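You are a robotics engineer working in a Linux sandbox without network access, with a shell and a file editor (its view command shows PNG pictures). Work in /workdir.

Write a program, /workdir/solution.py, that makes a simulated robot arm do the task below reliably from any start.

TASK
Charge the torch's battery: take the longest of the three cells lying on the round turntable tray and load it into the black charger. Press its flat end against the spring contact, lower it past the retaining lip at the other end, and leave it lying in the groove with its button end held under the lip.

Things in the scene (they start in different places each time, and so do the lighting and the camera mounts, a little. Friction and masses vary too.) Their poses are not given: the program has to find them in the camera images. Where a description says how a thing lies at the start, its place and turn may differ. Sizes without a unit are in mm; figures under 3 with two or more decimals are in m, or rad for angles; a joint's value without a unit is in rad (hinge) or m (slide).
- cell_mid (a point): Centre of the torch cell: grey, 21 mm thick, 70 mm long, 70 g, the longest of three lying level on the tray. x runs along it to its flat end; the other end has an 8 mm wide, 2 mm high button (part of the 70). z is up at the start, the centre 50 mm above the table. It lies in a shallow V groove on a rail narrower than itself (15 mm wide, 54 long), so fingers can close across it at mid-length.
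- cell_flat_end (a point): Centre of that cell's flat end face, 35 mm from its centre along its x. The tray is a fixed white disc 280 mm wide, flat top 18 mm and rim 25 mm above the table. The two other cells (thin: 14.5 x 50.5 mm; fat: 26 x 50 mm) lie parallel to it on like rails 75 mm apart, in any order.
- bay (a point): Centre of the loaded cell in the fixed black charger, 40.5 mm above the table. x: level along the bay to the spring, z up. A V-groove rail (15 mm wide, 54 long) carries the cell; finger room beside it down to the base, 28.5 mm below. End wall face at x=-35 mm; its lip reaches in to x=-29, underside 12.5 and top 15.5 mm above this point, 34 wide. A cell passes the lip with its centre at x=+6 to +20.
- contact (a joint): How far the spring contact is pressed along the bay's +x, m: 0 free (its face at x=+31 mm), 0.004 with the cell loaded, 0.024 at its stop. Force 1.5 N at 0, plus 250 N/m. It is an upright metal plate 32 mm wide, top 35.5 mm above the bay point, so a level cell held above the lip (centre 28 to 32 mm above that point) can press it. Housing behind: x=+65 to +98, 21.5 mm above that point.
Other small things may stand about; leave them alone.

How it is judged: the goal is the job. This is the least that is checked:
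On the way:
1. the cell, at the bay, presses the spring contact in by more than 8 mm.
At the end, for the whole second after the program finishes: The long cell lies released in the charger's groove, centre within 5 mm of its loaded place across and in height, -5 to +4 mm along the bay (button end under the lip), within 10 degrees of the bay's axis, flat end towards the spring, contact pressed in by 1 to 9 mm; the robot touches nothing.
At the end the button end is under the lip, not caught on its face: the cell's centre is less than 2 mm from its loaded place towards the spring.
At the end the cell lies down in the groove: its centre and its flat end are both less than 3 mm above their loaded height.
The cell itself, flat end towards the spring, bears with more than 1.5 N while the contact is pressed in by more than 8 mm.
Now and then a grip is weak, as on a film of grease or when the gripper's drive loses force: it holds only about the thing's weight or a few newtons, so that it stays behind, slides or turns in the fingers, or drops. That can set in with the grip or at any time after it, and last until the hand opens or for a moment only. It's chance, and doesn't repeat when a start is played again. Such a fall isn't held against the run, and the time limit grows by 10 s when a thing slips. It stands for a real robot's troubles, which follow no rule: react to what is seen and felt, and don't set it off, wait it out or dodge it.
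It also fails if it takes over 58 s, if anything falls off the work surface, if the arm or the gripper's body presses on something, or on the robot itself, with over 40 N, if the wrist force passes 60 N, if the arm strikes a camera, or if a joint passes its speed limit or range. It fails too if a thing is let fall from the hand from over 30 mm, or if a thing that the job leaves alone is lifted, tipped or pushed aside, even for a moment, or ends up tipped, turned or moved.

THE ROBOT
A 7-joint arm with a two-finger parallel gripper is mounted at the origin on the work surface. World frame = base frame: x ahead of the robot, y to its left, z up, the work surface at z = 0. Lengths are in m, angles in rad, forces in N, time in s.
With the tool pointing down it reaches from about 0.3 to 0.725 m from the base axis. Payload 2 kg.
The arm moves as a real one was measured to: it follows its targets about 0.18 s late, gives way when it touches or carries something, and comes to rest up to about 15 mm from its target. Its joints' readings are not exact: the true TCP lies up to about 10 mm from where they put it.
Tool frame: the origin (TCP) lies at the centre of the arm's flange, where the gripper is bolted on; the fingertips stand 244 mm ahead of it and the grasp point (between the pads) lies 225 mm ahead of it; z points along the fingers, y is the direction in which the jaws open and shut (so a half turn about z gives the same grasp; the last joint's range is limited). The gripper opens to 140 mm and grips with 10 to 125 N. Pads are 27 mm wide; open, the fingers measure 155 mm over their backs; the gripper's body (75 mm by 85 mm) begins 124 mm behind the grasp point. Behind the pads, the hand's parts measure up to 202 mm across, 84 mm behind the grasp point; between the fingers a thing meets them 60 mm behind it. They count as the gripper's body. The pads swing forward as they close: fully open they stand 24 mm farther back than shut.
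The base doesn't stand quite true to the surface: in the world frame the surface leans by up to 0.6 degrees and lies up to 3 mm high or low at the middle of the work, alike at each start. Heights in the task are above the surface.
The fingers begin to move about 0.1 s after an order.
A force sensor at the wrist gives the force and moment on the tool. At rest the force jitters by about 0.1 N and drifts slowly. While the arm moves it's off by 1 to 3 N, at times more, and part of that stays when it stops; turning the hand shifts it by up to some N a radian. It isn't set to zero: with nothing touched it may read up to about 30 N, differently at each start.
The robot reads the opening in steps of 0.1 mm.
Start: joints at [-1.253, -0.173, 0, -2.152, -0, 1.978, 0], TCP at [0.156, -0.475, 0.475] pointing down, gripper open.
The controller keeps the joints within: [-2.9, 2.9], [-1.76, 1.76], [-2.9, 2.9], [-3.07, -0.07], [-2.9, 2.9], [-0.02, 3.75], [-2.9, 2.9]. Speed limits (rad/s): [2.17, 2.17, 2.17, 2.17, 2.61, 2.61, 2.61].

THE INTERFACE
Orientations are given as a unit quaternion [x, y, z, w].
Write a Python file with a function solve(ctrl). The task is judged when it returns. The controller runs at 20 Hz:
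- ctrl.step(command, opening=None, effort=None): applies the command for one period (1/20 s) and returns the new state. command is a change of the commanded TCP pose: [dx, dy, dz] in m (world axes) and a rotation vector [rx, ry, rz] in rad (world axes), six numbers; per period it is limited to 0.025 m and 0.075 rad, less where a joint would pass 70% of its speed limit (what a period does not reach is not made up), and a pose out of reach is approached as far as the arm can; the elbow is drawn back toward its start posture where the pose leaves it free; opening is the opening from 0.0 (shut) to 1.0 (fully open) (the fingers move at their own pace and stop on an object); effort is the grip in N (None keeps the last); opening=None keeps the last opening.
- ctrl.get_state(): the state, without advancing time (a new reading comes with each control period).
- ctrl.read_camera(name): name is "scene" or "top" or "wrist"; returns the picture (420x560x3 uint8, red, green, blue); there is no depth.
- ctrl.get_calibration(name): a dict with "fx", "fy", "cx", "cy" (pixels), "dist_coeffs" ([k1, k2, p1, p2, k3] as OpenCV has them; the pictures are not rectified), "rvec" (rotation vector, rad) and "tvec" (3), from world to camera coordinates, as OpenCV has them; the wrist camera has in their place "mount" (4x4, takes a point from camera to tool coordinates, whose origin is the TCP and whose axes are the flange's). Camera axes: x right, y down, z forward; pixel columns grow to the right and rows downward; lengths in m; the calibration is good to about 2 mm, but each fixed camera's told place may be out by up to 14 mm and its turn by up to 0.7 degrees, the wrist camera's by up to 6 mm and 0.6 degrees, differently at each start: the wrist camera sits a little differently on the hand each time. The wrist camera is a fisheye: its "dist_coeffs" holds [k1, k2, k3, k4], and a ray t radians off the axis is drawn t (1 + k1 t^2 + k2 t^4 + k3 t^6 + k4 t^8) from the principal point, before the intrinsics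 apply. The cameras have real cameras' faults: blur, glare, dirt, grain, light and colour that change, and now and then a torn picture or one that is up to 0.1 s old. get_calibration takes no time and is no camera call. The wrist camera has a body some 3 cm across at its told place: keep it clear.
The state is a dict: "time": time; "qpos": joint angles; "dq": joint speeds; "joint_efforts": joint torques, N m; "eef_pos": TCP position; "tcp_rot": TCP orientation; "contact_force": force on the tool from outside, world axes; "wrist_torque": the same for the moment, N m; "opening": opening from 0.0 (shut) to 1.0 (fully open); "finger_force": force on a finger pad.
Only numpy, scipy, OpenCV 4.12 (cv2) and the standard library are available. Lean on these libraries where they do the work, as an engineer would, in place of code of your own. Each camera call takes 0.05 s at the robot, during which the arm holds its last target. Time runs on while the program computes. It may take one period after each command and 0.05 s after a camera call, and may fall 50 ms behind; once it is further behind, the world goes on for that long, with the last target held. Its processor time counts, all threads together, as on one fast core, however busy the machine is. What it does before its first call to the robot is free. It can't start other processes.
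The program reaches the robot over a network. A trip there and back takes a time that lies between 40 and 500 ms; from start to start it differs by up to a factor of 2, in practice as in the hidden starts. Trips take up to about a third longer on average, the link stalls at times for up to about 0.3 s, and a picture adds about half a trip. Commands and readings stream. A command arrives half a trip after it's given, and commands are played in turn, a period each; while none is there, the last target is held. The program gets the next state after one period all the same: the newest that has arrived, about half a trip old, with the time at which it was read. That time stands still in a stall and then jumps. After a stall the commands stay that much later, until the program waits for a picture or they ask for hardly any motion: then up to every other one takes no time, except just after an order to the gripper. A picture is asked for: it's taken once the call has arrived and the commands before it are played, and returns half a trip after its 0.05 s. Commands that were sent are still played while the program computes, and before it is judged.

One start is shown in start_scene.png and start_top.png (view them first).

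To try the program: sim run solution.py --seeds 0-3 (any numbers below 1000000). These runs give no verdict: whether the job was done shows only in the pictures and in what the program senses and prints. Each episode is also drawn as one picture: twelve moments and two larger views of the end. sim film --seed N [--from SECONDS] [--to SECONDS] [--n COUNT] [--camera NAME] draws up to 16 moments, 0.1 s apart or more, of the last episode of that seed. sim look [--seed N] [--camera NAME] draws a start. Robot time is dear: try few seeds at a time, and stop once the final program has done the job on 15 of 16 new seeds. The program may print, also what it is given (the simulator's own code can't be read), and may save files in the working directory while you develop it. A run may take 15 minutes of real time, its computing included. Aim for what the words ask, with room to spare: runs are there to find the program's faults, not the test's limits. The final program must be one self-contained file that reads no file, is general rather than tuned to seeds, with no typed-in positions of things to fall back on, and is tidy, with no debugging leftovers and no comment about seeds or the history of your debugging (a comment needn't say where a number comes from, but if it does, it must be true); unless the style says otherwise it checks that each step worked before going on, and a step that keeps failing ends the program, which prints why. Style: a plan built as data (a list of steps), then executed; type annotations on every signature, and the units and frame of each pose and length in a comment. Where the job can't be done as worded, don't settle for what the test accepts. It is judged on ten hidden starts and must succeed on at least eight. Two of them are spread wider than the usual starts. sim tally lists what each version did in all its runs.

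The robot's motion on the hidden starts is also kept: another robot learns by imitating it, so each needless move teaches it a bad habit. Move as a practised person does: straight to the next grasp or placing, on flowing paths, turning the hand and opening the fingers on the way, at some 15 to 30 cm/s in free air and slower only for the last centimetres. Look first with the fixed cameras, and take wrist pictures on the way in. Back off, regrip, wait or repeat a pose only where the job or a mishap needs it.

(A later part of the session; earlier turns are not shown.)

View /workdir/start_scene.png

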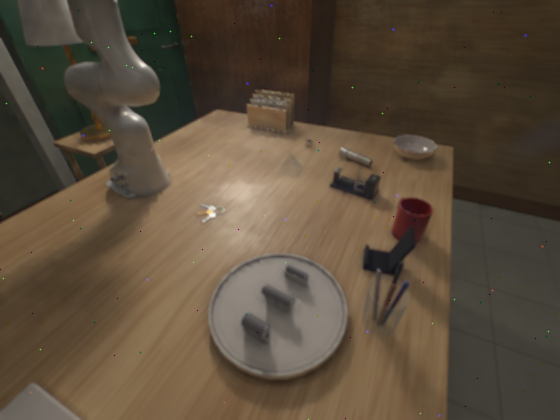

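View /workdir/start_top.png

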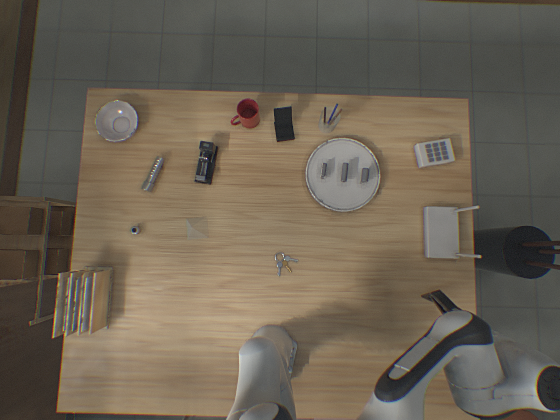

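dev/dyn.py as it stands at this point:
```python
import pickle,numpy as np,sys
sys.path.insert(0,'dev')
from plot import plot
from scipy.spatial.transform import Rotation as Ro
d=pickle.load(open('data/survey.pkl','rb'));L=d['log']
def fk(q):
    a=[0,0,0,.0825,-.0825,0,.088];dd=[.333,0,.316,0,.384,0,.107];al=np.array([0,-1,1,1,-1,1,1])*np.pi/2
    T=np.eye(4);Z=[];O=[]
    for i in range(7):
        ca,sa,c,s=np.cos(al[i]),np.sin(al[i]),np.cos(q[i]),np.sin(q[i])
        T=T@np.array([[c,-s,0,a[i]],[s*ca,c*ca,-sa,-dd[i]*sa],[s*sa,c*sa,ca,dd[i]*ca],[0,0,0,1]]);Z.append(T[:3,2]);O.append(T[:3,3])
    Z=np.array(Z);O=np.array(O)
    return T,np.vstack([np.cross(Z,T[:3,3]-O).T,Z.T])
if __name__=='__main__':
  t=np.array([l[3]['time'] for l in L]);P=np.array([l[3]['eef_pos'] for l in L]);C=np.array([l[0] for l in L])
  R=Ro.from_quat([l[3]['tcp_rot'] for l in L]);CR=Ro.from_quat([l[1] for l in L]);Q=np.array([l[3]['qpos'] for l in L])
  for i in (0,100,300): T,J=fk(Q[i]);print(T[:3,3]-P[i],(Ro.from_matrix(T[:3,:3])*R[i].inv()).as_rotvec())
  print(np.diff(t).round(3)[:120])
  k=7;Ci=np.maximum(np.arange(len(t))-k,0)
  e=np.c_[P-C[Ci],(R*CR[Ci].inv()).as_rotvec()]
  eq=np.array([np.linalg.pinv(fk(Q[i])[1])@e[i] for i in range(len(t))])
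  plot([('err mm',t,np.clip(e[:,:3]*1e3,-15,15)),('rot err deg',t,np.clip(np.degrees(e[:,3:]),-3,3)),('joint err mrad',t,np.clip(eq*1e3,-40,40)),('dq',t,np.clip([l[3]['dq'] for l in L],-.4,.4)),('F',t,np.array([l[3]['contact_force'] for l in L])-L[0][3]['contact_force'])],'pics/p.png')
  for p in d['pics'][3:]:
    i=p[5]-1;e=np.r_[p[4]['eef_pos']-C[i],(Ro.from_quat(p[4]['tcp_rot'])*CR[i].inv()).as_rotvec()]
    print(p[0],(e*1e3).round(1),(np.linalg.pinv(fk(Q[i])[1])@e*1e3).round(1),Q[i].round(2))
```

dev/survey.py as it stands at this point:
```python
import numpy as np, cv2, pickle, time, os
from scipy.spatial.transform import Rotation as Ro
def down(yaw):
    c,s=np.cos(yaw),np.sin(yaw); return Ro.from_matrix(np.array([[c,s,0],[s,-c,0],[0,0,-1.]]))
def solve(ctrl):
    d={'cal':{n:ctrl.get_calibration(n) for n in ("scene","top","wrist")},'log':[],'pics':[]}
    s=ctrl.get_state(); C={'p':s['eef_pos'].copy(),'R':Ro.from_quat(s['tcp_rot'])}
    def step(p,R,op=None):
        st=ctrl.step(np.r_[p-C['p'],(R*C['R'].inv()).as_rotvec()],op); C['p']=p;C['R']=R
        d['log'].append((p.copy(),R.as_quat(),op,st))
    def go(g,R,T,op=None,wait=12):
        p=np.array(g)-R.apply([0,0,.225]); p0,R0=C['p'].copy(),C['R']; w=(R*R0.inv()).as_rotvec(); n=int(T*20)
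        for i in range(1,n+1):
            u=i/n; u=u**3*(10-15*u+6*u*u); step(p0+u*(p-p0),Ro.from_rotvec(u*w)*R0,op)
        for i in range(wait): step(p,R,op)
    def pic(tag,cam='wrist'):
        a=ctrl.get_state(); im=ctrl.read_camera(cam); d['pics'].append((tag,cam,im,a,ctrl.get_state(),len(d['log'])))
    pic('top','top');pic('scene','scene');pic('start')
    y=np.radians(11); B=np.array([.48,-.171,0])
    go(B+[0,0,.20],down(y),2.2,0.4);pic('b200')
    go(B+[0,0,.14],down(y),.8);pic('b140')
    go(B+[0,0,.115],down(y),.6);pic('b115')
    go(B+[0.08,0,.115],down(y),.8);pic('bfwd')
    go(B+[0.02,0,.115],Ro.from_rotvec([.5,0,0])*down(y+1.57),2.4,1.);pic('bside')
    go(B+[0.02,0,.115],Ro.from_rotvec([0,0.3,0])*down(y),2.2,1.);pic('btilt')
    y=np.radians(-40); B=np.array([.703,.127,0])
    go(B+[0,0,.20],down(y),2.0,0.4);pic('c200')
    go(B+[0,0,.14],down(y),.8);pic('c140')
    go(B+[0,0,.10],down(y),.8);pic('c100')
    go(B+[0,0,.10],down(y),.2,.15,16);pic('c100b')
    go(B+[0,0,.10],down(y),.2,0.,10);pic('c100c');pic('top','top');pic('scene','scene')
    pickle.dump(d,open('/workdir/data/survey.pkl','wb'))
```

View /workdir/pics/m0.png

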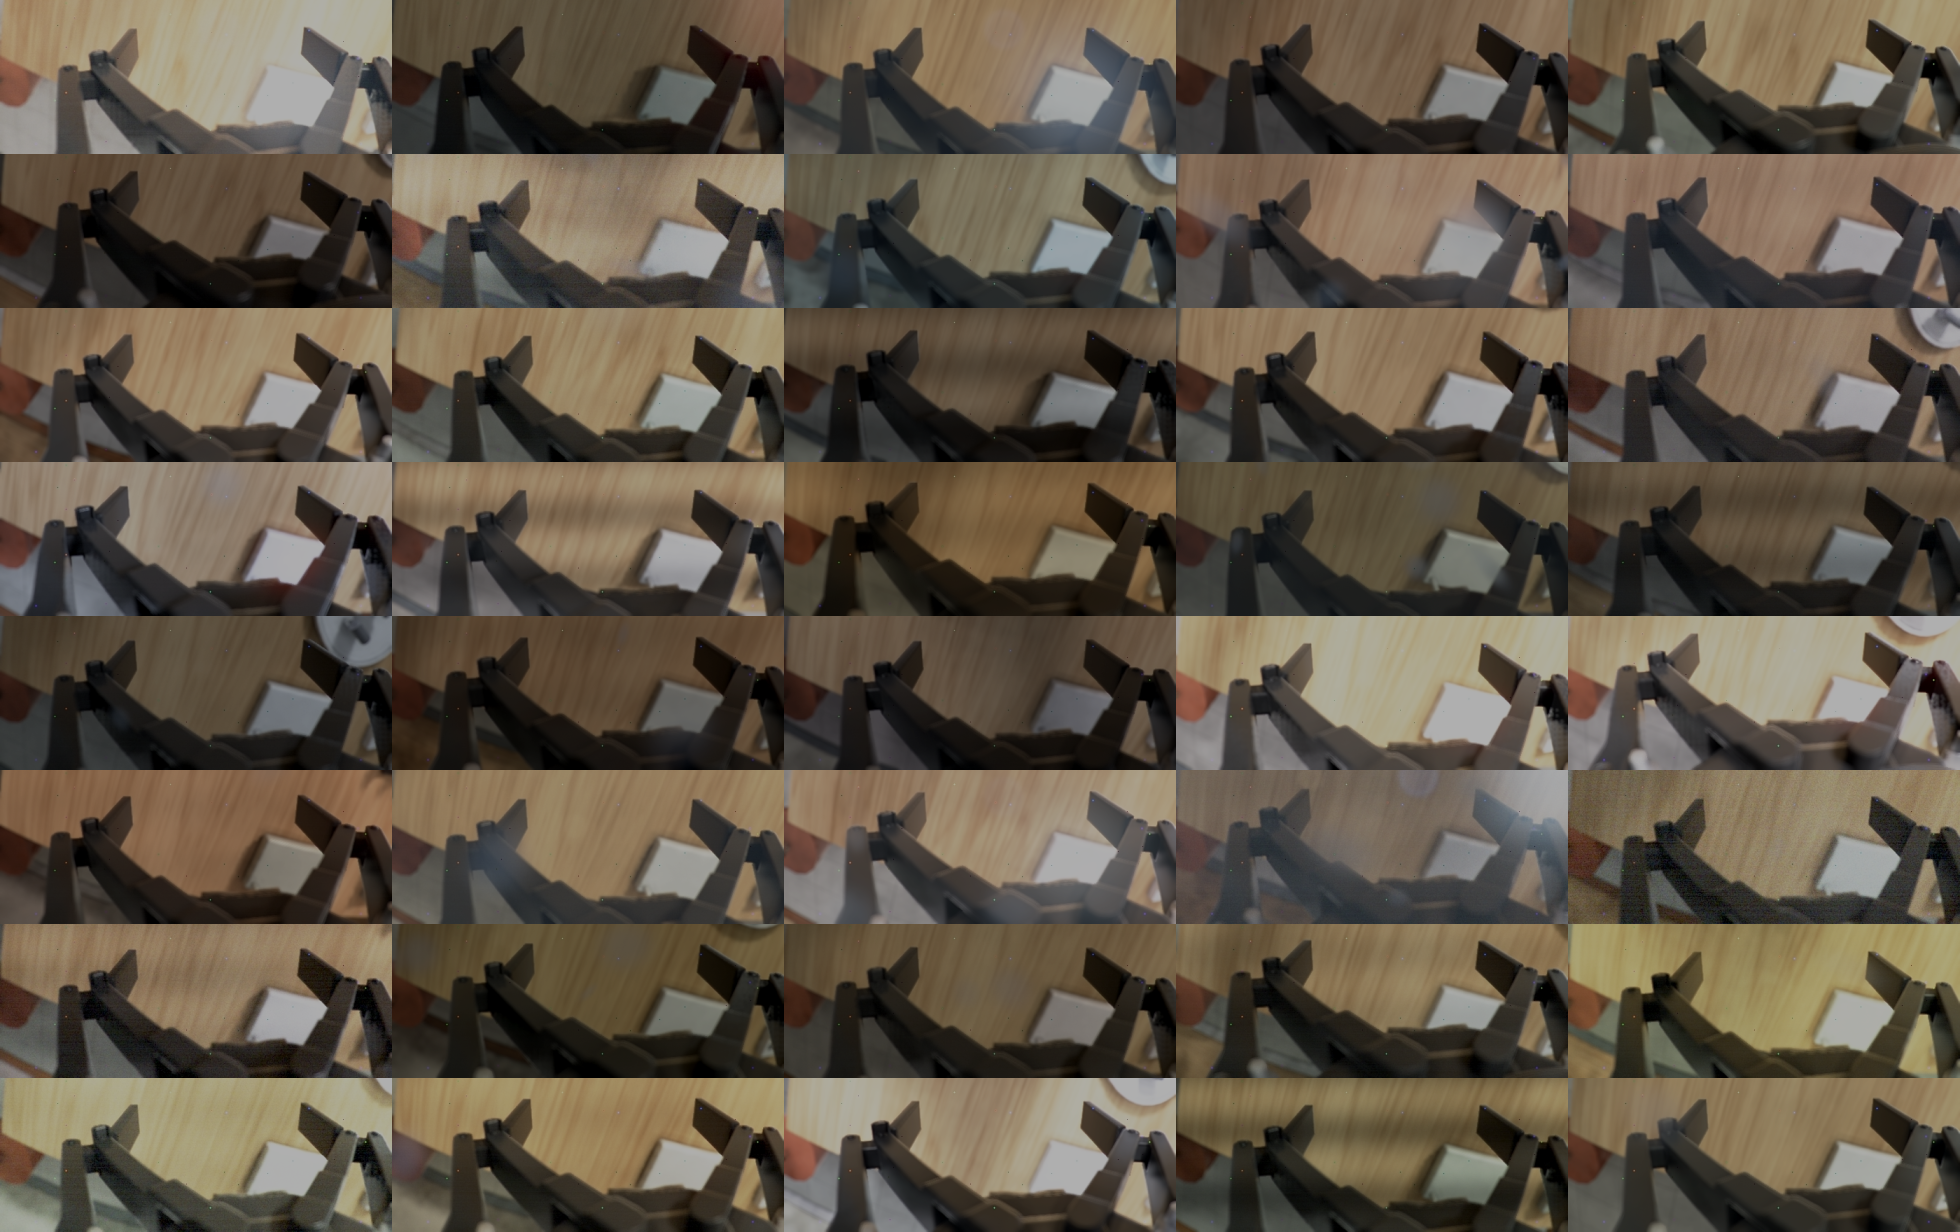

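```bash
cd /workdir; cat > dev/fing.py <<'E'
import cv2,numpy as np,pickle
d=pickle.load(open('data/survey.pkl','rb'));c=d['cal']['wrist'];M=c['mount']
def proj(P,M=M):
    Pc=(P-M[:3,3])@M[:3,:3];r=np.hypot(Pc[...,0],Pc[...,1])+1e-12;t=np.arctan2(r,Pc[...,2]);k=t*(1+c['dist_coeffs'][0]*t*t)/r
    return np.stack([c['fx']*k*Pc[...,0]+c['cx'],c['fy']*k*Pc[...,1]+c['cy']],-1)
if __name__=='__main__':
  im=cv2.imread('looks/wrist_13.png');f=3.5
  big=cv2.resize(cv2.convertScaleAbs(im[200:],alpha=1.6),None,fx=f,fy=f,interpolation=cv2.INTER_CUBIC)
  for s in(1,-1):
    P=np.array([[-13.5,70*s,155],[-13.5,70*s,220],[13.5,70*s,220],[13.5,70*s,155],[-13.5,70*s,155],[-13.5,77.5*s,155],[-13.5,77.5*s,220],[-13.5,70*s,220]])/1e3
    cv2.polylines(big,[((proj(P)-[0,200]+.5)*f-.5).astype(np.int32)],False,(0,255,0))
  Y,Z=np.meshgrid(np.arange(122.5,-122.5,-.125),np.arange(230,80,-.125))
  uv=proj(np.stack([Y*0-13.5,Y,Z],-1)/1e3).astype(np.float32)
  r=cv2.remap(cv2.convertScaleAbs(im,alpha=1.6),uv[...,0],uv[...,1],cv2.INTER_CUBIC)
  for y in range(-120,121,10): x=int((122.5-y)*8);r[::4,x]=(0,255,0);cv2.putText(r,str(y),(x,12),0,.45,(0,0,255))
  for z in range(80,230,10): x=min(int((230-z)*8),1199);r[x,::4]=(0,255,0);cv2.putText(r,str(z),(0,x),0,.45,(0,0,255))
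  cv2.imwrite('pics/m.png',np.vstack([big,r]))
E
python3 dev/fing.py
```

View /workdir/pics/m.png

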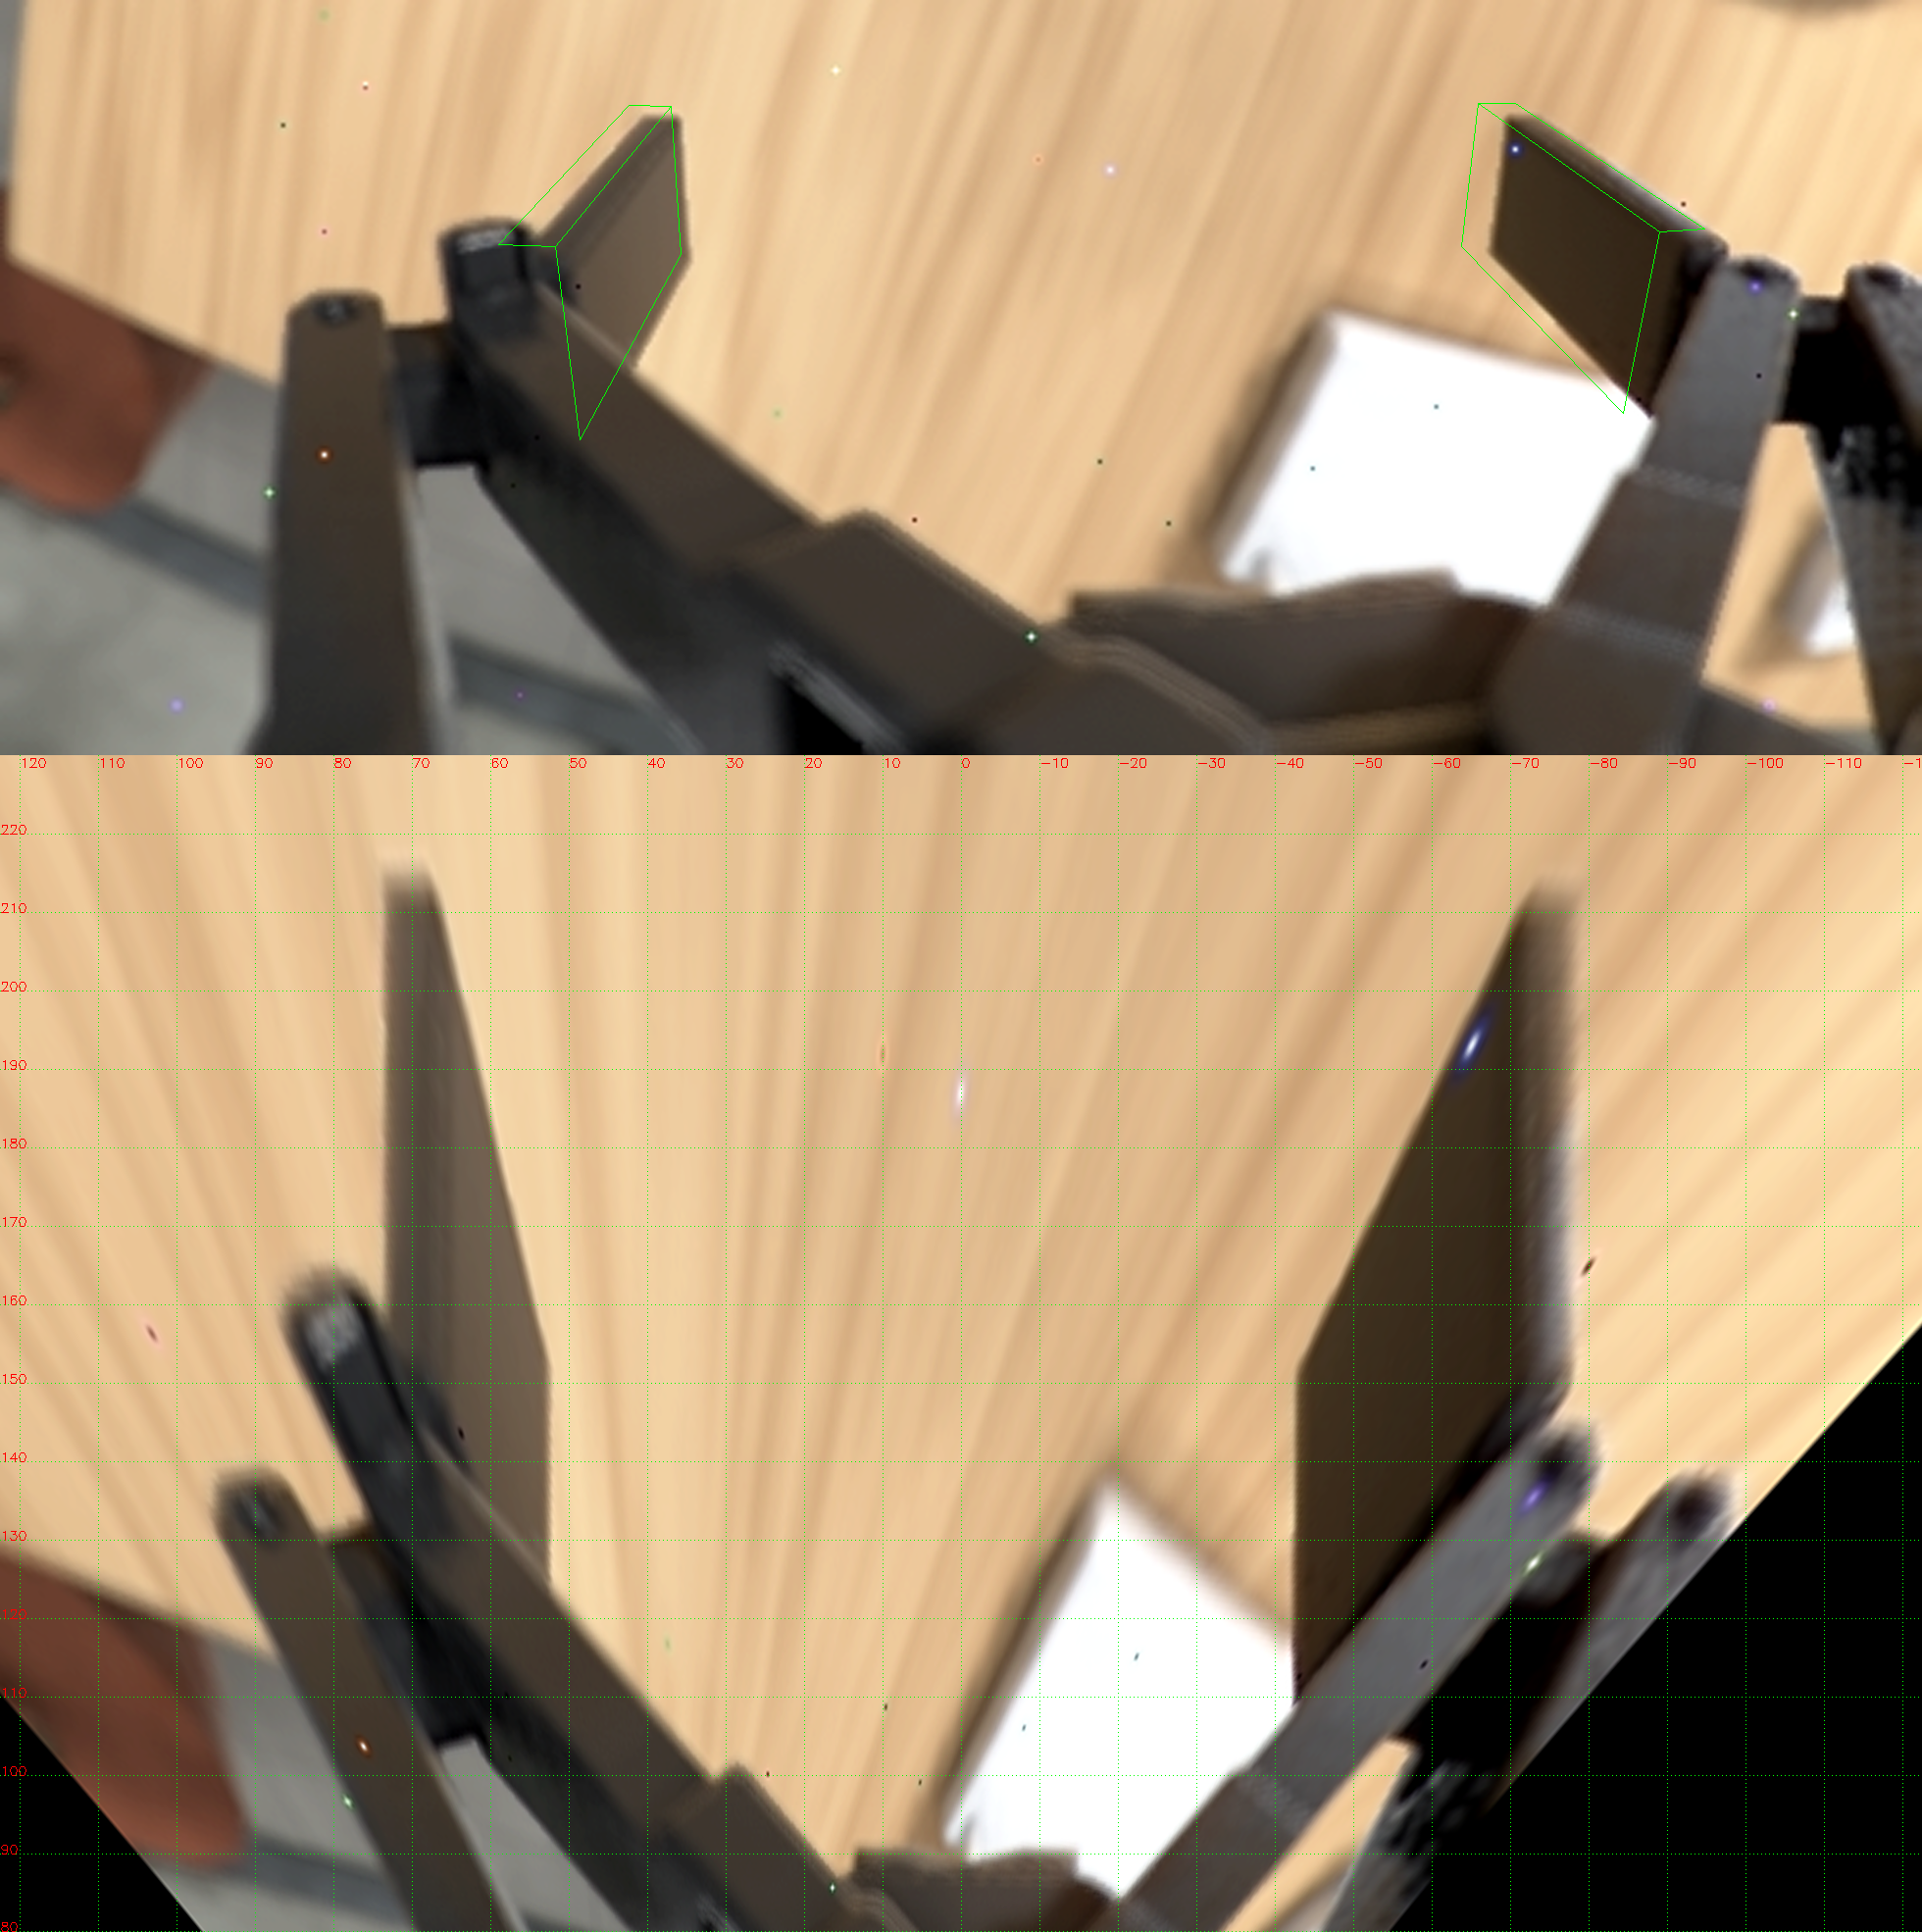

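```bash
cd /workdir; mkdir -p src; cat > src/a_head.py <<'E'
"""Load the longest cell on the tray into the charger.

Conventions: lengths are in m, angles in rad, forces in N and times in s; `MM` marks the
drawings given in mm. A pose is a 4x4 matrix taking points from a thing's own frame to the
world (robot base) frame unless its comment names another. The frames are
  tool: at the flange, z along the fingers, y along the jaws' travel;
  hand: the tool frame moved out to the grasp point and turned over, so that z is up;
  cell: at the cell's centre, x towards its flat end;
  tray: on the table under the tray's centre, x along the cells;
  bay:  at the loaded cell's centre, x towards the spring, z up.
"""
from __future__ import annotations

from dataclasses import dataclass, field
from itertools import permutations
from typing import Any, Callable, Sequence

import cv2
import numpy as np
from scipy.interpolate import BPoly
from scipy.ndimage import uniform_filter1d
from scipy.optimize import least_squares
from scipy.spatial.transform import Rotation

cv2.setNumThreads(1)

Array = np.ndarray
MM = 1e-3
PERIOD = 0.05  # s, one control period


class StepFailed(Exception):
    """A step's check did not pass; the message says why."""


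# ---------------------------------------------------------------- poses

def pose(position: Sequence[float] = (0, 0, 0), turn: Sequence[float] = (0, 0, 0)) -> Array:
    """Pose from a position (m) and a rotation vector (rad), both in the parent frame."""
    out = np.eye(4)
    out[:3, :3] = cv2.Rodrigues(np.array(turn, float))[0]
    out[:3, 3] = position
    return out


def level(position: Sequence[float], yaw: float) -> Array:
    """Upright pose at a position (m), turned by `yaw` (rad) about the parent frame's z."""
    return pose(position, (0, 0, yaw))


def yaw_of(frame: Array) -> float:
    """Heading (rad) of a pose's x axis in its parent frame."""
    return float(np.arctan2(frame[1, 0], frame[0, 0]))


def wrap(angle: float) -> float:
    """The same angle (rad) between -pi and pi."""
    return (angle + np.pi) % (2 * np.pi) - np.pi


def transform(frame: Array, points: Array) -> Array:
    """Points (..., 3; m) taken from a pose's own frame to its parent frame."""
    return points @ frame[:3, :3].T + frame[:3, 3]


def twist(start: Array, end: Array) -> Array:
    """Shift (m) and rotation vector (rad) from one pose to another, in their parent's axes."""
    turn = Rotation.from_matrix(end[:3, :3] @ start[:3, :3].T).as_rotvec()
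    return np.r_[end[:3, 3] - start[:3, 3], turn]


def twisted(start: Array, change: Array) -> Array:
    """The pose that a `twist` leads to."""
    out = pose(start[:3, 3] + change[:3], change[3:])
    out[:3, :3] = out[:3, :3] @ start[:3, :3]
    return out


inv = np.linalg.inv
HAND_IN_TOOL = pose((0, 0, 0.225), (np.pi, 0, 0))  # pose in the tool frame
E
cat > src/b_vision.py <<'E'


# ---------------------------------------------------------------- pictures and edge fitting

class View:
    """One picture with its camera's calibration and pose."""

    def __init__(self, rgb: Array, calibration: dict[str, Any], camera: Array) -> None:
        self.rgb = cv2.medianBlur(rgb, 3)
        self.fisheye = "mount" in calibration
        self.matrix = np.array([[calibration["fx"], 0, calibration["cx"]],
                                [0, calibration["fy"], calibration["cy"]], [0, 0, 1]])
        self.distortion = np.asarray(calibration["dist_coeffs"], float)
        self.camera = camera  # pose
        self.blocks: list[tuple[Array, Array]] = []  # (pose, boxes in it) that stand in the way
        smooth = cv2.GaussianBlur(rgb.astype(np.float32), (0, 0), 0.8)
        self.grey = cv2.cvtColor(smooth, cv2.COLOR_RGB2GRAY)
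        self.blue = np.ascontiguousarray(smooth[..., 2])

    def project(self, points: Array) -> Array:
        """Pixels (N, 2) of world points (N, 3; m)."""
        rays = transform(inv(self.camera), points)[None]
        lens = cv2.fisheye if self.fisheye else cv2
        zero = np.zeros(3)
        return lens.projectPoints(rays, zero, zero, self.matrix, self.distortion)[0].reshape(-1, 2)

    def sees(self, points: Array) -> Array:
        """Which world points (N, 3; m) are in the picture and not behind the gripper."""
        pixels = self.project(points)
        seen = np.all((pixels > 4) & (pixels < np.array(self.grey.shape[::-1]) - 5), axis=1)
        for frame, boxes in self.blocks:
            back = inv(frame)
            hits = ray_hits(transform(back, self.camera[:3, 3]), transform(back, points), boxes)
            seen &= hits.min(axis=1) > 1
        return seen

    def plan(self, image: Array, plane: Array, pitch: float, size: tuple[int, int]) -> Array:
        """The image redrawn on a pose's xy plane: pixel (u, v) is at (u, v, 0) * pitch (m)."""
        to_camera = inv(self.camera) @ plane
        homography = np.c_[to_camera[:3, :2] * pitch, to_camera[:3, 3]]
        lens = cv2.fisheye if self.fisheye else cv2
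        maps = lens.initUndistortRectifyMap(self.matrix, self.distortion, inv(homography),
                                            np.eye(3), size, cv2.CV_32FC1)
        return cv2.remap(image, *maps, cv2.INTER_LINEAR, borderMode=cv2.BORDER_REPLICATE)


def ray_hits(eye: Array, points: Array, boxes: Array) -> Array:
    """Where each ray from the eye enters each box, as a share of the way to its point.

    `boxes` is (B, 2, 3): lowest and highest corners, in the points' frame. A miss gives inf.
    """
    shares = (boxes[None] - eye) / (points - eye + 1e-12)[:, None, None]
    enter, leave = shares.min(axis=2).max(axis=2), shares.max(axis=2).min(axis=2)
    return np.where((enter < leave) & (leave > 0), enter, np.inf)


@dataclass
class Edges:
    """Short pieces of outline. Seen in the picture, each has its darker side on its left."""
    points: Array  # (N, 3), m
    along: Array   # (N, 3), unit vectors
    kind: Array    # (N,); edges of one kind are displaced alike by blur and overexposure

    def __getitem__(self, keep: Array) -> Edges:
        return Edges(self.points[keep], self.along[keep], self.kind[keep])

    def placed(self, frame: Array) -> Edges:
        """The edges taken from a pose's own frame to its parent frame."""
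        return Edges(transform(frame, self.points), self.along @ frame[:3, :3].T, self.kind)


def joined(parts: Sequence[Edges]) -> Edges:
    """Several sets of edges as one."""
    return Edges(*(np.concatenate([getattr(part, name) for part in parts])
                   for name in ("points", "along", "kind")))


def segment(start: Sequence[float], end: Sequence[float], count: int, kind: int = 0) -> Edges:
    """Edges spread evenly over a straight line between two points (m)."""
    run = np.subtract(end, start)
    points = start + (np.arange(count)[:, None] + 0.5) / count * run
    return Edges(points, np.tile(run / np.linalg.norm(run), (count, 1)), np.full(count, kind))


def in_picture(view: View, edges: Edges) -> tuple[Array, Array]:
    """Pixels of world edges, and unit normals there that point to the brighter side."""
    both = view.project(np.vstack([edges.points, edges.points + MM * edges.along]))
    pixels, ahead = np.split(both, 2)
    normals = (ahead - pixels)[:, ::-1] * (-1, 1)
    return pixels, normals / (np.linalg.norm(normals, axis=1, keepdims=True) + 1e-9)


def sample(image: Array, pixels: Array) -> Array:
    """An image's values at (N, M, 2) pixels."""
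    return cv2.remap(image, pixels.astype(np.float32), None, cv2.INTER_LINEAR,
                     borderMode=cv2.BORDER_REPLICATE)


def contrast(image: Array, pixels: Array, normals: Array) -> Array:
    """How clearly (-1 to 1) the image brightens along the normals at (N, M, 2) pixels."""
    dark, bright = (sample(image, pixels + side * 1.2 * normals[:, None]) for side in (-1, 1))
    return np.tanh(6 * (bright - dark) / (bright + dark + 20))


def best_shift(view: View, image: Array, edges: Edges, reach: float) -> tuple[float, Array]:
    """Score and size of the shift (pixels, up to `reach`) that best lays edges on an image."""
    pixels, normals = in_picture(view, edges)
    steps = np.linspace(-reach, reach, 2 * int(np.ceil(reach / 1.5)) + 1)
    shifts = np.stack(np.meshgrid(steps, steps), axis=-1).reshape(-1, 2)
    scores = contrast(image, pixels[:, None] + shifts, normals).mean(axis=0)
    return float(scores.max()), shifts[scores.argmax()]


def edge_offsets(image: Array, pixels: Array, normals: Array, reach: float) -> tuple[Array, Array]:
    """Distance (pixels) along each normal to the steepest nearby rise, and whether one is there."""
    steps = np.arange(-reach - 1, reach + 1.01, 0.5)
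    profile = sample(image, pixels[:, None] + steps[:, None] * normals[:, None])
    slope, steps = profile[:, 2:] - profile[:, :-2], steps[1:-1]
    peak = (slope[:, 1:-1] >= slope[:, :-2]) & (slope[:, 1:-1] > slope[:, 2:])
    merit = np.where(peak, slope[:, 1:-1] / (1 + (steps[1:-1] / reach) ** 2), 0)
    best, rows = merit.argmax(axis=1), np.arange(len(pixels))
    before, top, after = (slope[rows, best + i] for i in range(3))
    fraction = 0.5 * (before - after) / np.minimum(before - 2 * top + after, -1e-6)
    found = merit[rows, best] > 0.6 + 0.012 * profile.mean(axis=1)
    return steps[best + 1] + 0.5 * np.clip(fraction, -1, 1), found


@dataclass
class Fit:
    """Outcome of `fit_edges`."""
    values: Array   # the model's parameters
    support: float  # share of the visible edges that were found where the model puts them


def fit_edges(view: View, images: Sequence[Array], model: Callable[[Array], Edges], guess: Array,
              spread: Array, shift: Array | float = 0.0,
              reaches: Sequence[float] = (6, 4, 2.5)) -> Fit:
    """Adjust a model's parameters until its world edges lie on those in the picture.

    Edges of kind k are sought in `images[k]`. `spread` is how far each parameter may be
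    expected to lie from its guess, and `shift` (pixels) a rough displacement to start from.
    """
    size = len(guess)
    scale = np.r_[spread, np.full(len(images), 0.7)]  # the last ones: each kind's swelling, pixels
    state = np.zeros(len(scale))                      # departures from the guess, in `scale`
    seen = view.sees(model(guess).points)
    if seen.sum() < 12:
        return Fit(guess, 0.0)
    kind = model(guess).kind[seen]

    def pixels_at(trial: Array, normals: Array) -> Array:
        change = trial * scale
        points = model(guess + change[:size]).points[seen]
        return view.project(points) + change[size:][kind, None] * normals

    for reach in reaches:
        normals = in_picture(view, model(guess + (state * scale)[:size])[seen])[1]
        pixels = pixels_at(state, normals)
        offsets, found = np.zeros(len(kind)), np.zeros(len(kind), bool)
        for k in np.unique(kind):
            rows = kind == k
            offsets[rows], found[rows] = edge_offsets(images[k], pixels[rows] + shift,
                                                      normals[rows], reach)
        offsets += (normals * shift).sum(axis=1)
        shift = 0.0
        slopes = np.stack([((pixels_at(state + 0.01 * unit, normals) - pixels) * normals).sum(1)
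                           for unit in np.eye(len(state))], axis=1) / 0.01
        wanted = offsets + slopes @ state
        # Neighbouring edges err together, so a pixel of misfit weighs little against the guess.
        design = np.vstack([slopes[found], 1.5 * np.eye(len(state))])
        target = np.r_[wanted[found], np.zeros(len(state))]
        weights = np.ones(len(target))
        for _ in range(8):
            state = np.linalg.lstsq(design * weights[:, None], target * weights, rcond=None)[0]
            misfit = wanted - slopes @ state
            weights[:found.sum()] = (1 + (misfit[found] / (0.25 * reach)) ** 2) ** -0.5
    return Fit(guess + (state * scale)[:size], float(np.mean(found & (abs(misfit) < 1.2))))
E
cat > dev/vis.py <<'E'
import sys,types,glob,cv2,numpy as np,pickle
src=''.join(open(f).read() for f in sorted(glob.glob('/workdir/src/*.py')))
exec(src)
np.set_printoptions(linewidth=200,suppress=True,precision=2)
def draw(view,edges,box=None,f=3,gain=1.3):
    px,n=in_picture(view,edges); s=view.sees(edges.points)
    if box is None:
        lo=np.clip(px.min(0)-15,0,None).astype(int);hi=(px.max(0)+15).astype(int)
    else: lo=np.array(box[:2]);hi=lo+box[2:]
    im=cv2.copyMakeBorder(view.rgb,0,400,0,400,0)[lo[1]:hi[1],lo[0]:hi[0],::-1]
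    im=cv2.resize(cv2.convertScaleAbs(im,alpha=min(3,240/np.percentile(im,99))),None,fx=f,fy=f,interpolation=cv2.INTER_CUBIC)
    for p,m,ok in zip((px-lo+.5)*f-.5,n,s):
        cv2.circle(im,tuple((p*16).astype(int)),20,(0,255,0) if ok else (0,0,255),-1,cv2.LINE_AA,4)
        if ok: cv2.line(im,tuple((p*16).astype(int)),tuple(((p+m*4)*16).astype(int)),(255,0,0),1,cv2.LINE_AA,4)
    return im
def tile(ims,n,fn='pics/m.png'):
    H=max(i.shape[0] for i in ims);W=max(i.shape[1] for i in ims)
    ims=[cv2.copyMakeBorder(i,0,H-i.shape[0],0,W-i.shape[1],0) for i in ims]; ims+=[ims[0]*0]*(-len(ims)%n)
    cv2.imwrite(fn,np.vstack([np.hstack(ims[i:i+n]) for i in range(0,len(ims),n)]))
SV=pickle.load(open('/workdir/data/survey.pkl','rb'))
def look(n,s): return np.ascontiguousarray(cv2.imread(f'/workdir/looks/{n}_{s}.png')[...,::-1])
E
cat > dev/fing2.py <<'E'
exec(open('dev/vis.py').read())
cal=SV['cal']['wrist'];M=cal['mount']
# pads from the given dimensions; links picked in one picture and placed on assumed planes
def pads(w=70,t=7.5,zt=220,h=13.5):
    L=[[(h,w,190),(h,w,zt-2)],[(h-2,w,zt),(-h+2,w,zt)],[(-h,w+1.5,zt),(-h,w+t-1.5,zt)],[(-h,w+t,zt-3),(-h,w+t,170)],
       [(-h,-w-t,165),(-h,-w-t,zt-3)],[(-h,-w-t+1.5,zt),(-h,-w-1.5,zt)],[(-h+2,-w,zt),(h-2,-w,zt)],[(h,-w,zt-2),(h,-w,170)]]
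    return L
def edges(L,cnt): return joined([segment(np.array(a)*MM,np.array(b)*MM,c) for (a,b),c in zip(L,cnt)])
def fitm(img,E,spread=np.r_[[.003]*3,[.005]*3]):
    v=View(img,cal,M); sc,sh=best_shift(v,v.grey,E,15)
    f=fit_edges(v,[v.grey],lambda x:E.placed(M@inv(M@pose(x[:3],x[3:]))),np.zeros(6),spread,sh,(8,5,3,2.5))
    return v,f,sc
if __name__=='__main__':
  E=edges(pads(),[10,12,3,14,18,3,12,16]);X=[];ims=[]
  for s in range(40):
    v,f,sc=fitm(look('wrist',s),E);X.append(f.values*1e3);print(s,round(sc,2),round(f.support,2),f.values*1e3)
    v.camera=M@pose(f.values[:3],f.values[3:])
    if s in(13,0,1,28): ims.append(draw(v,E,(120,215,400,130),4))
  print(np.mean(X,0),np.std(X,0));tile(ims,1)
E
python3 dev/fing2.py
```

View /workdir/pics/m.png

```text
0 0.39 0.95 [-1.1  -3.95  1.01  2.31  0.93  2.23]
1 0.58 1.0 [ 3.79 -2.79  0.83  1.46  3.62  2.17]
2 0.53 1.0 [-0.51 -4.32 -1.28  1.56 -1.3  -4.57]
3 0.5 1.0 [ 0.28 -0.73  2.73  1.53  1.16  0.96]
4 0.63 0.98 [ 0.04  1.51 -3.26  0.07  1.69  2.48]
5 0.58 1.0 [-0.95  3.82 -0.73 -2.2  -0.43 -4.33]
6 0.46 1.0 [-1.28 -1.64  4.33  2.16  0.13  2.24]
7 0.49 1.0 [ 1.46 -0.97  1.9   1.95  1.77  2.58]
8 0.44 1.0 [ 2.14 -2.28  1.3   1.33 -0.27 -5.1 ]
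9 0.48 1.0 [-1.87 -0.76  1.87 -0.88 -1.27 -1.4 ]
10 0.59 0.98 [ 3.67 -3.02 -3.06  0.88  3.99  2.62]
11 0.6 1.0 [-1.57 -4.25 -2.35  1.95 -2.04 -4.33]
12 0.48 1.0 [ 1.03  0.38  4.16 -0.19  1.24 -1.95]
13 0.53 0.98 [-2.51 -1.17  3.01 -0.8  -2.71 -3.54]
14 0.53 1.0 [-0.76 -3.05  0.58  0.64  0.58  0.15]
15 0.51 1.0 [ 5.29 -0.71  4.23  1.85  3.62 -1.27]
16 0.5 1.0 [ 1.28 -4.07  2.63  1.85 -0.41 -3.55]
17 0.5 0.57 [-1.99 -0.07 -1.18 -0.11 -0.71  0.69]
18 0.46 1.0 [-0.27 -4.58  3.1   1.9  -1.13 -4.33]
19 0.52 1.0 [ 3.27 -1.76 -0.03 -0.37  0.95 -6.44]
20 0.54 0.88 [ 0.16 -1.07  2.52  1.2   0.76  0.65]
21 0.52 1.0 [-0.07  0.86  2.65 -0.63 -0.98 -1.4 ]
22 0.66 1.0 [-0.62 -1.81 -1.61  0.1   0.31  2.98]
23 0.42 1.0 [-0.19 -3.01  4.69  2.51 -1.64 -4.48]
24 0.45 0.92 [ 4.47  3.78 -0.35 -2.85  3.35 -0.19]
25 0.55 1.0 [ 3.75 -2.86  0.11  0.05  3.94  2.89]
26 0.49 1.0 [ 1.69 -5.12  0.48  2.85  1.33 -3.54]
27 0.47 1.0 [-3.24  0.23 -1.16 -0.24 -2.01 -1.02]
28 0.26 1.0 [ 2.39  2.51 -0.67 -1.89  1.39 -3.51]
29 0.51 1.0 [-0.34 -3.86  2.18  1.84  1.55  5.18]
30 0.63 1.0 [ 0.36 -2.76 -2.89 -0.5   1.84  1.34]
31 0.52 0.86 [-3.67  1.96  2.05 -1.09 -3.93 -6.81]
32 0.5 1.0 [ 1.28 -0.71  2.79  0.35  0.72 -5.37]
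33 0.53 1.0 [ 0.44  4.48  0.79 -2.35  0.08 -5.44]
34 0.47 0.99 [ 2.21 -3.87  0.53  1.88  0.36 -2.64]
35 0.54 1.0 [-0.8  -2.82 -4.39  1.2   2.09  4.15]
36 0.63 1.0 [-1.83  0.87 -2.12 -1.8   0.55  0.79]
37 0.55 0.98 [ 1.35 -0.93 -3.19 -0.56  0.44 -4.47]
38 0.54 1.0 [-0.51 -3.51  1.27  1.81 -0.83 -4.61]
39 0.51 1.0 [-1.95  1.35  0.98  0.17 -0.47  1.38]
[ 0.36 -1.27  0.61  0.47  0.46 -1.22] [2.09 2.44 2.32 1.46 1.79 3.24]
```

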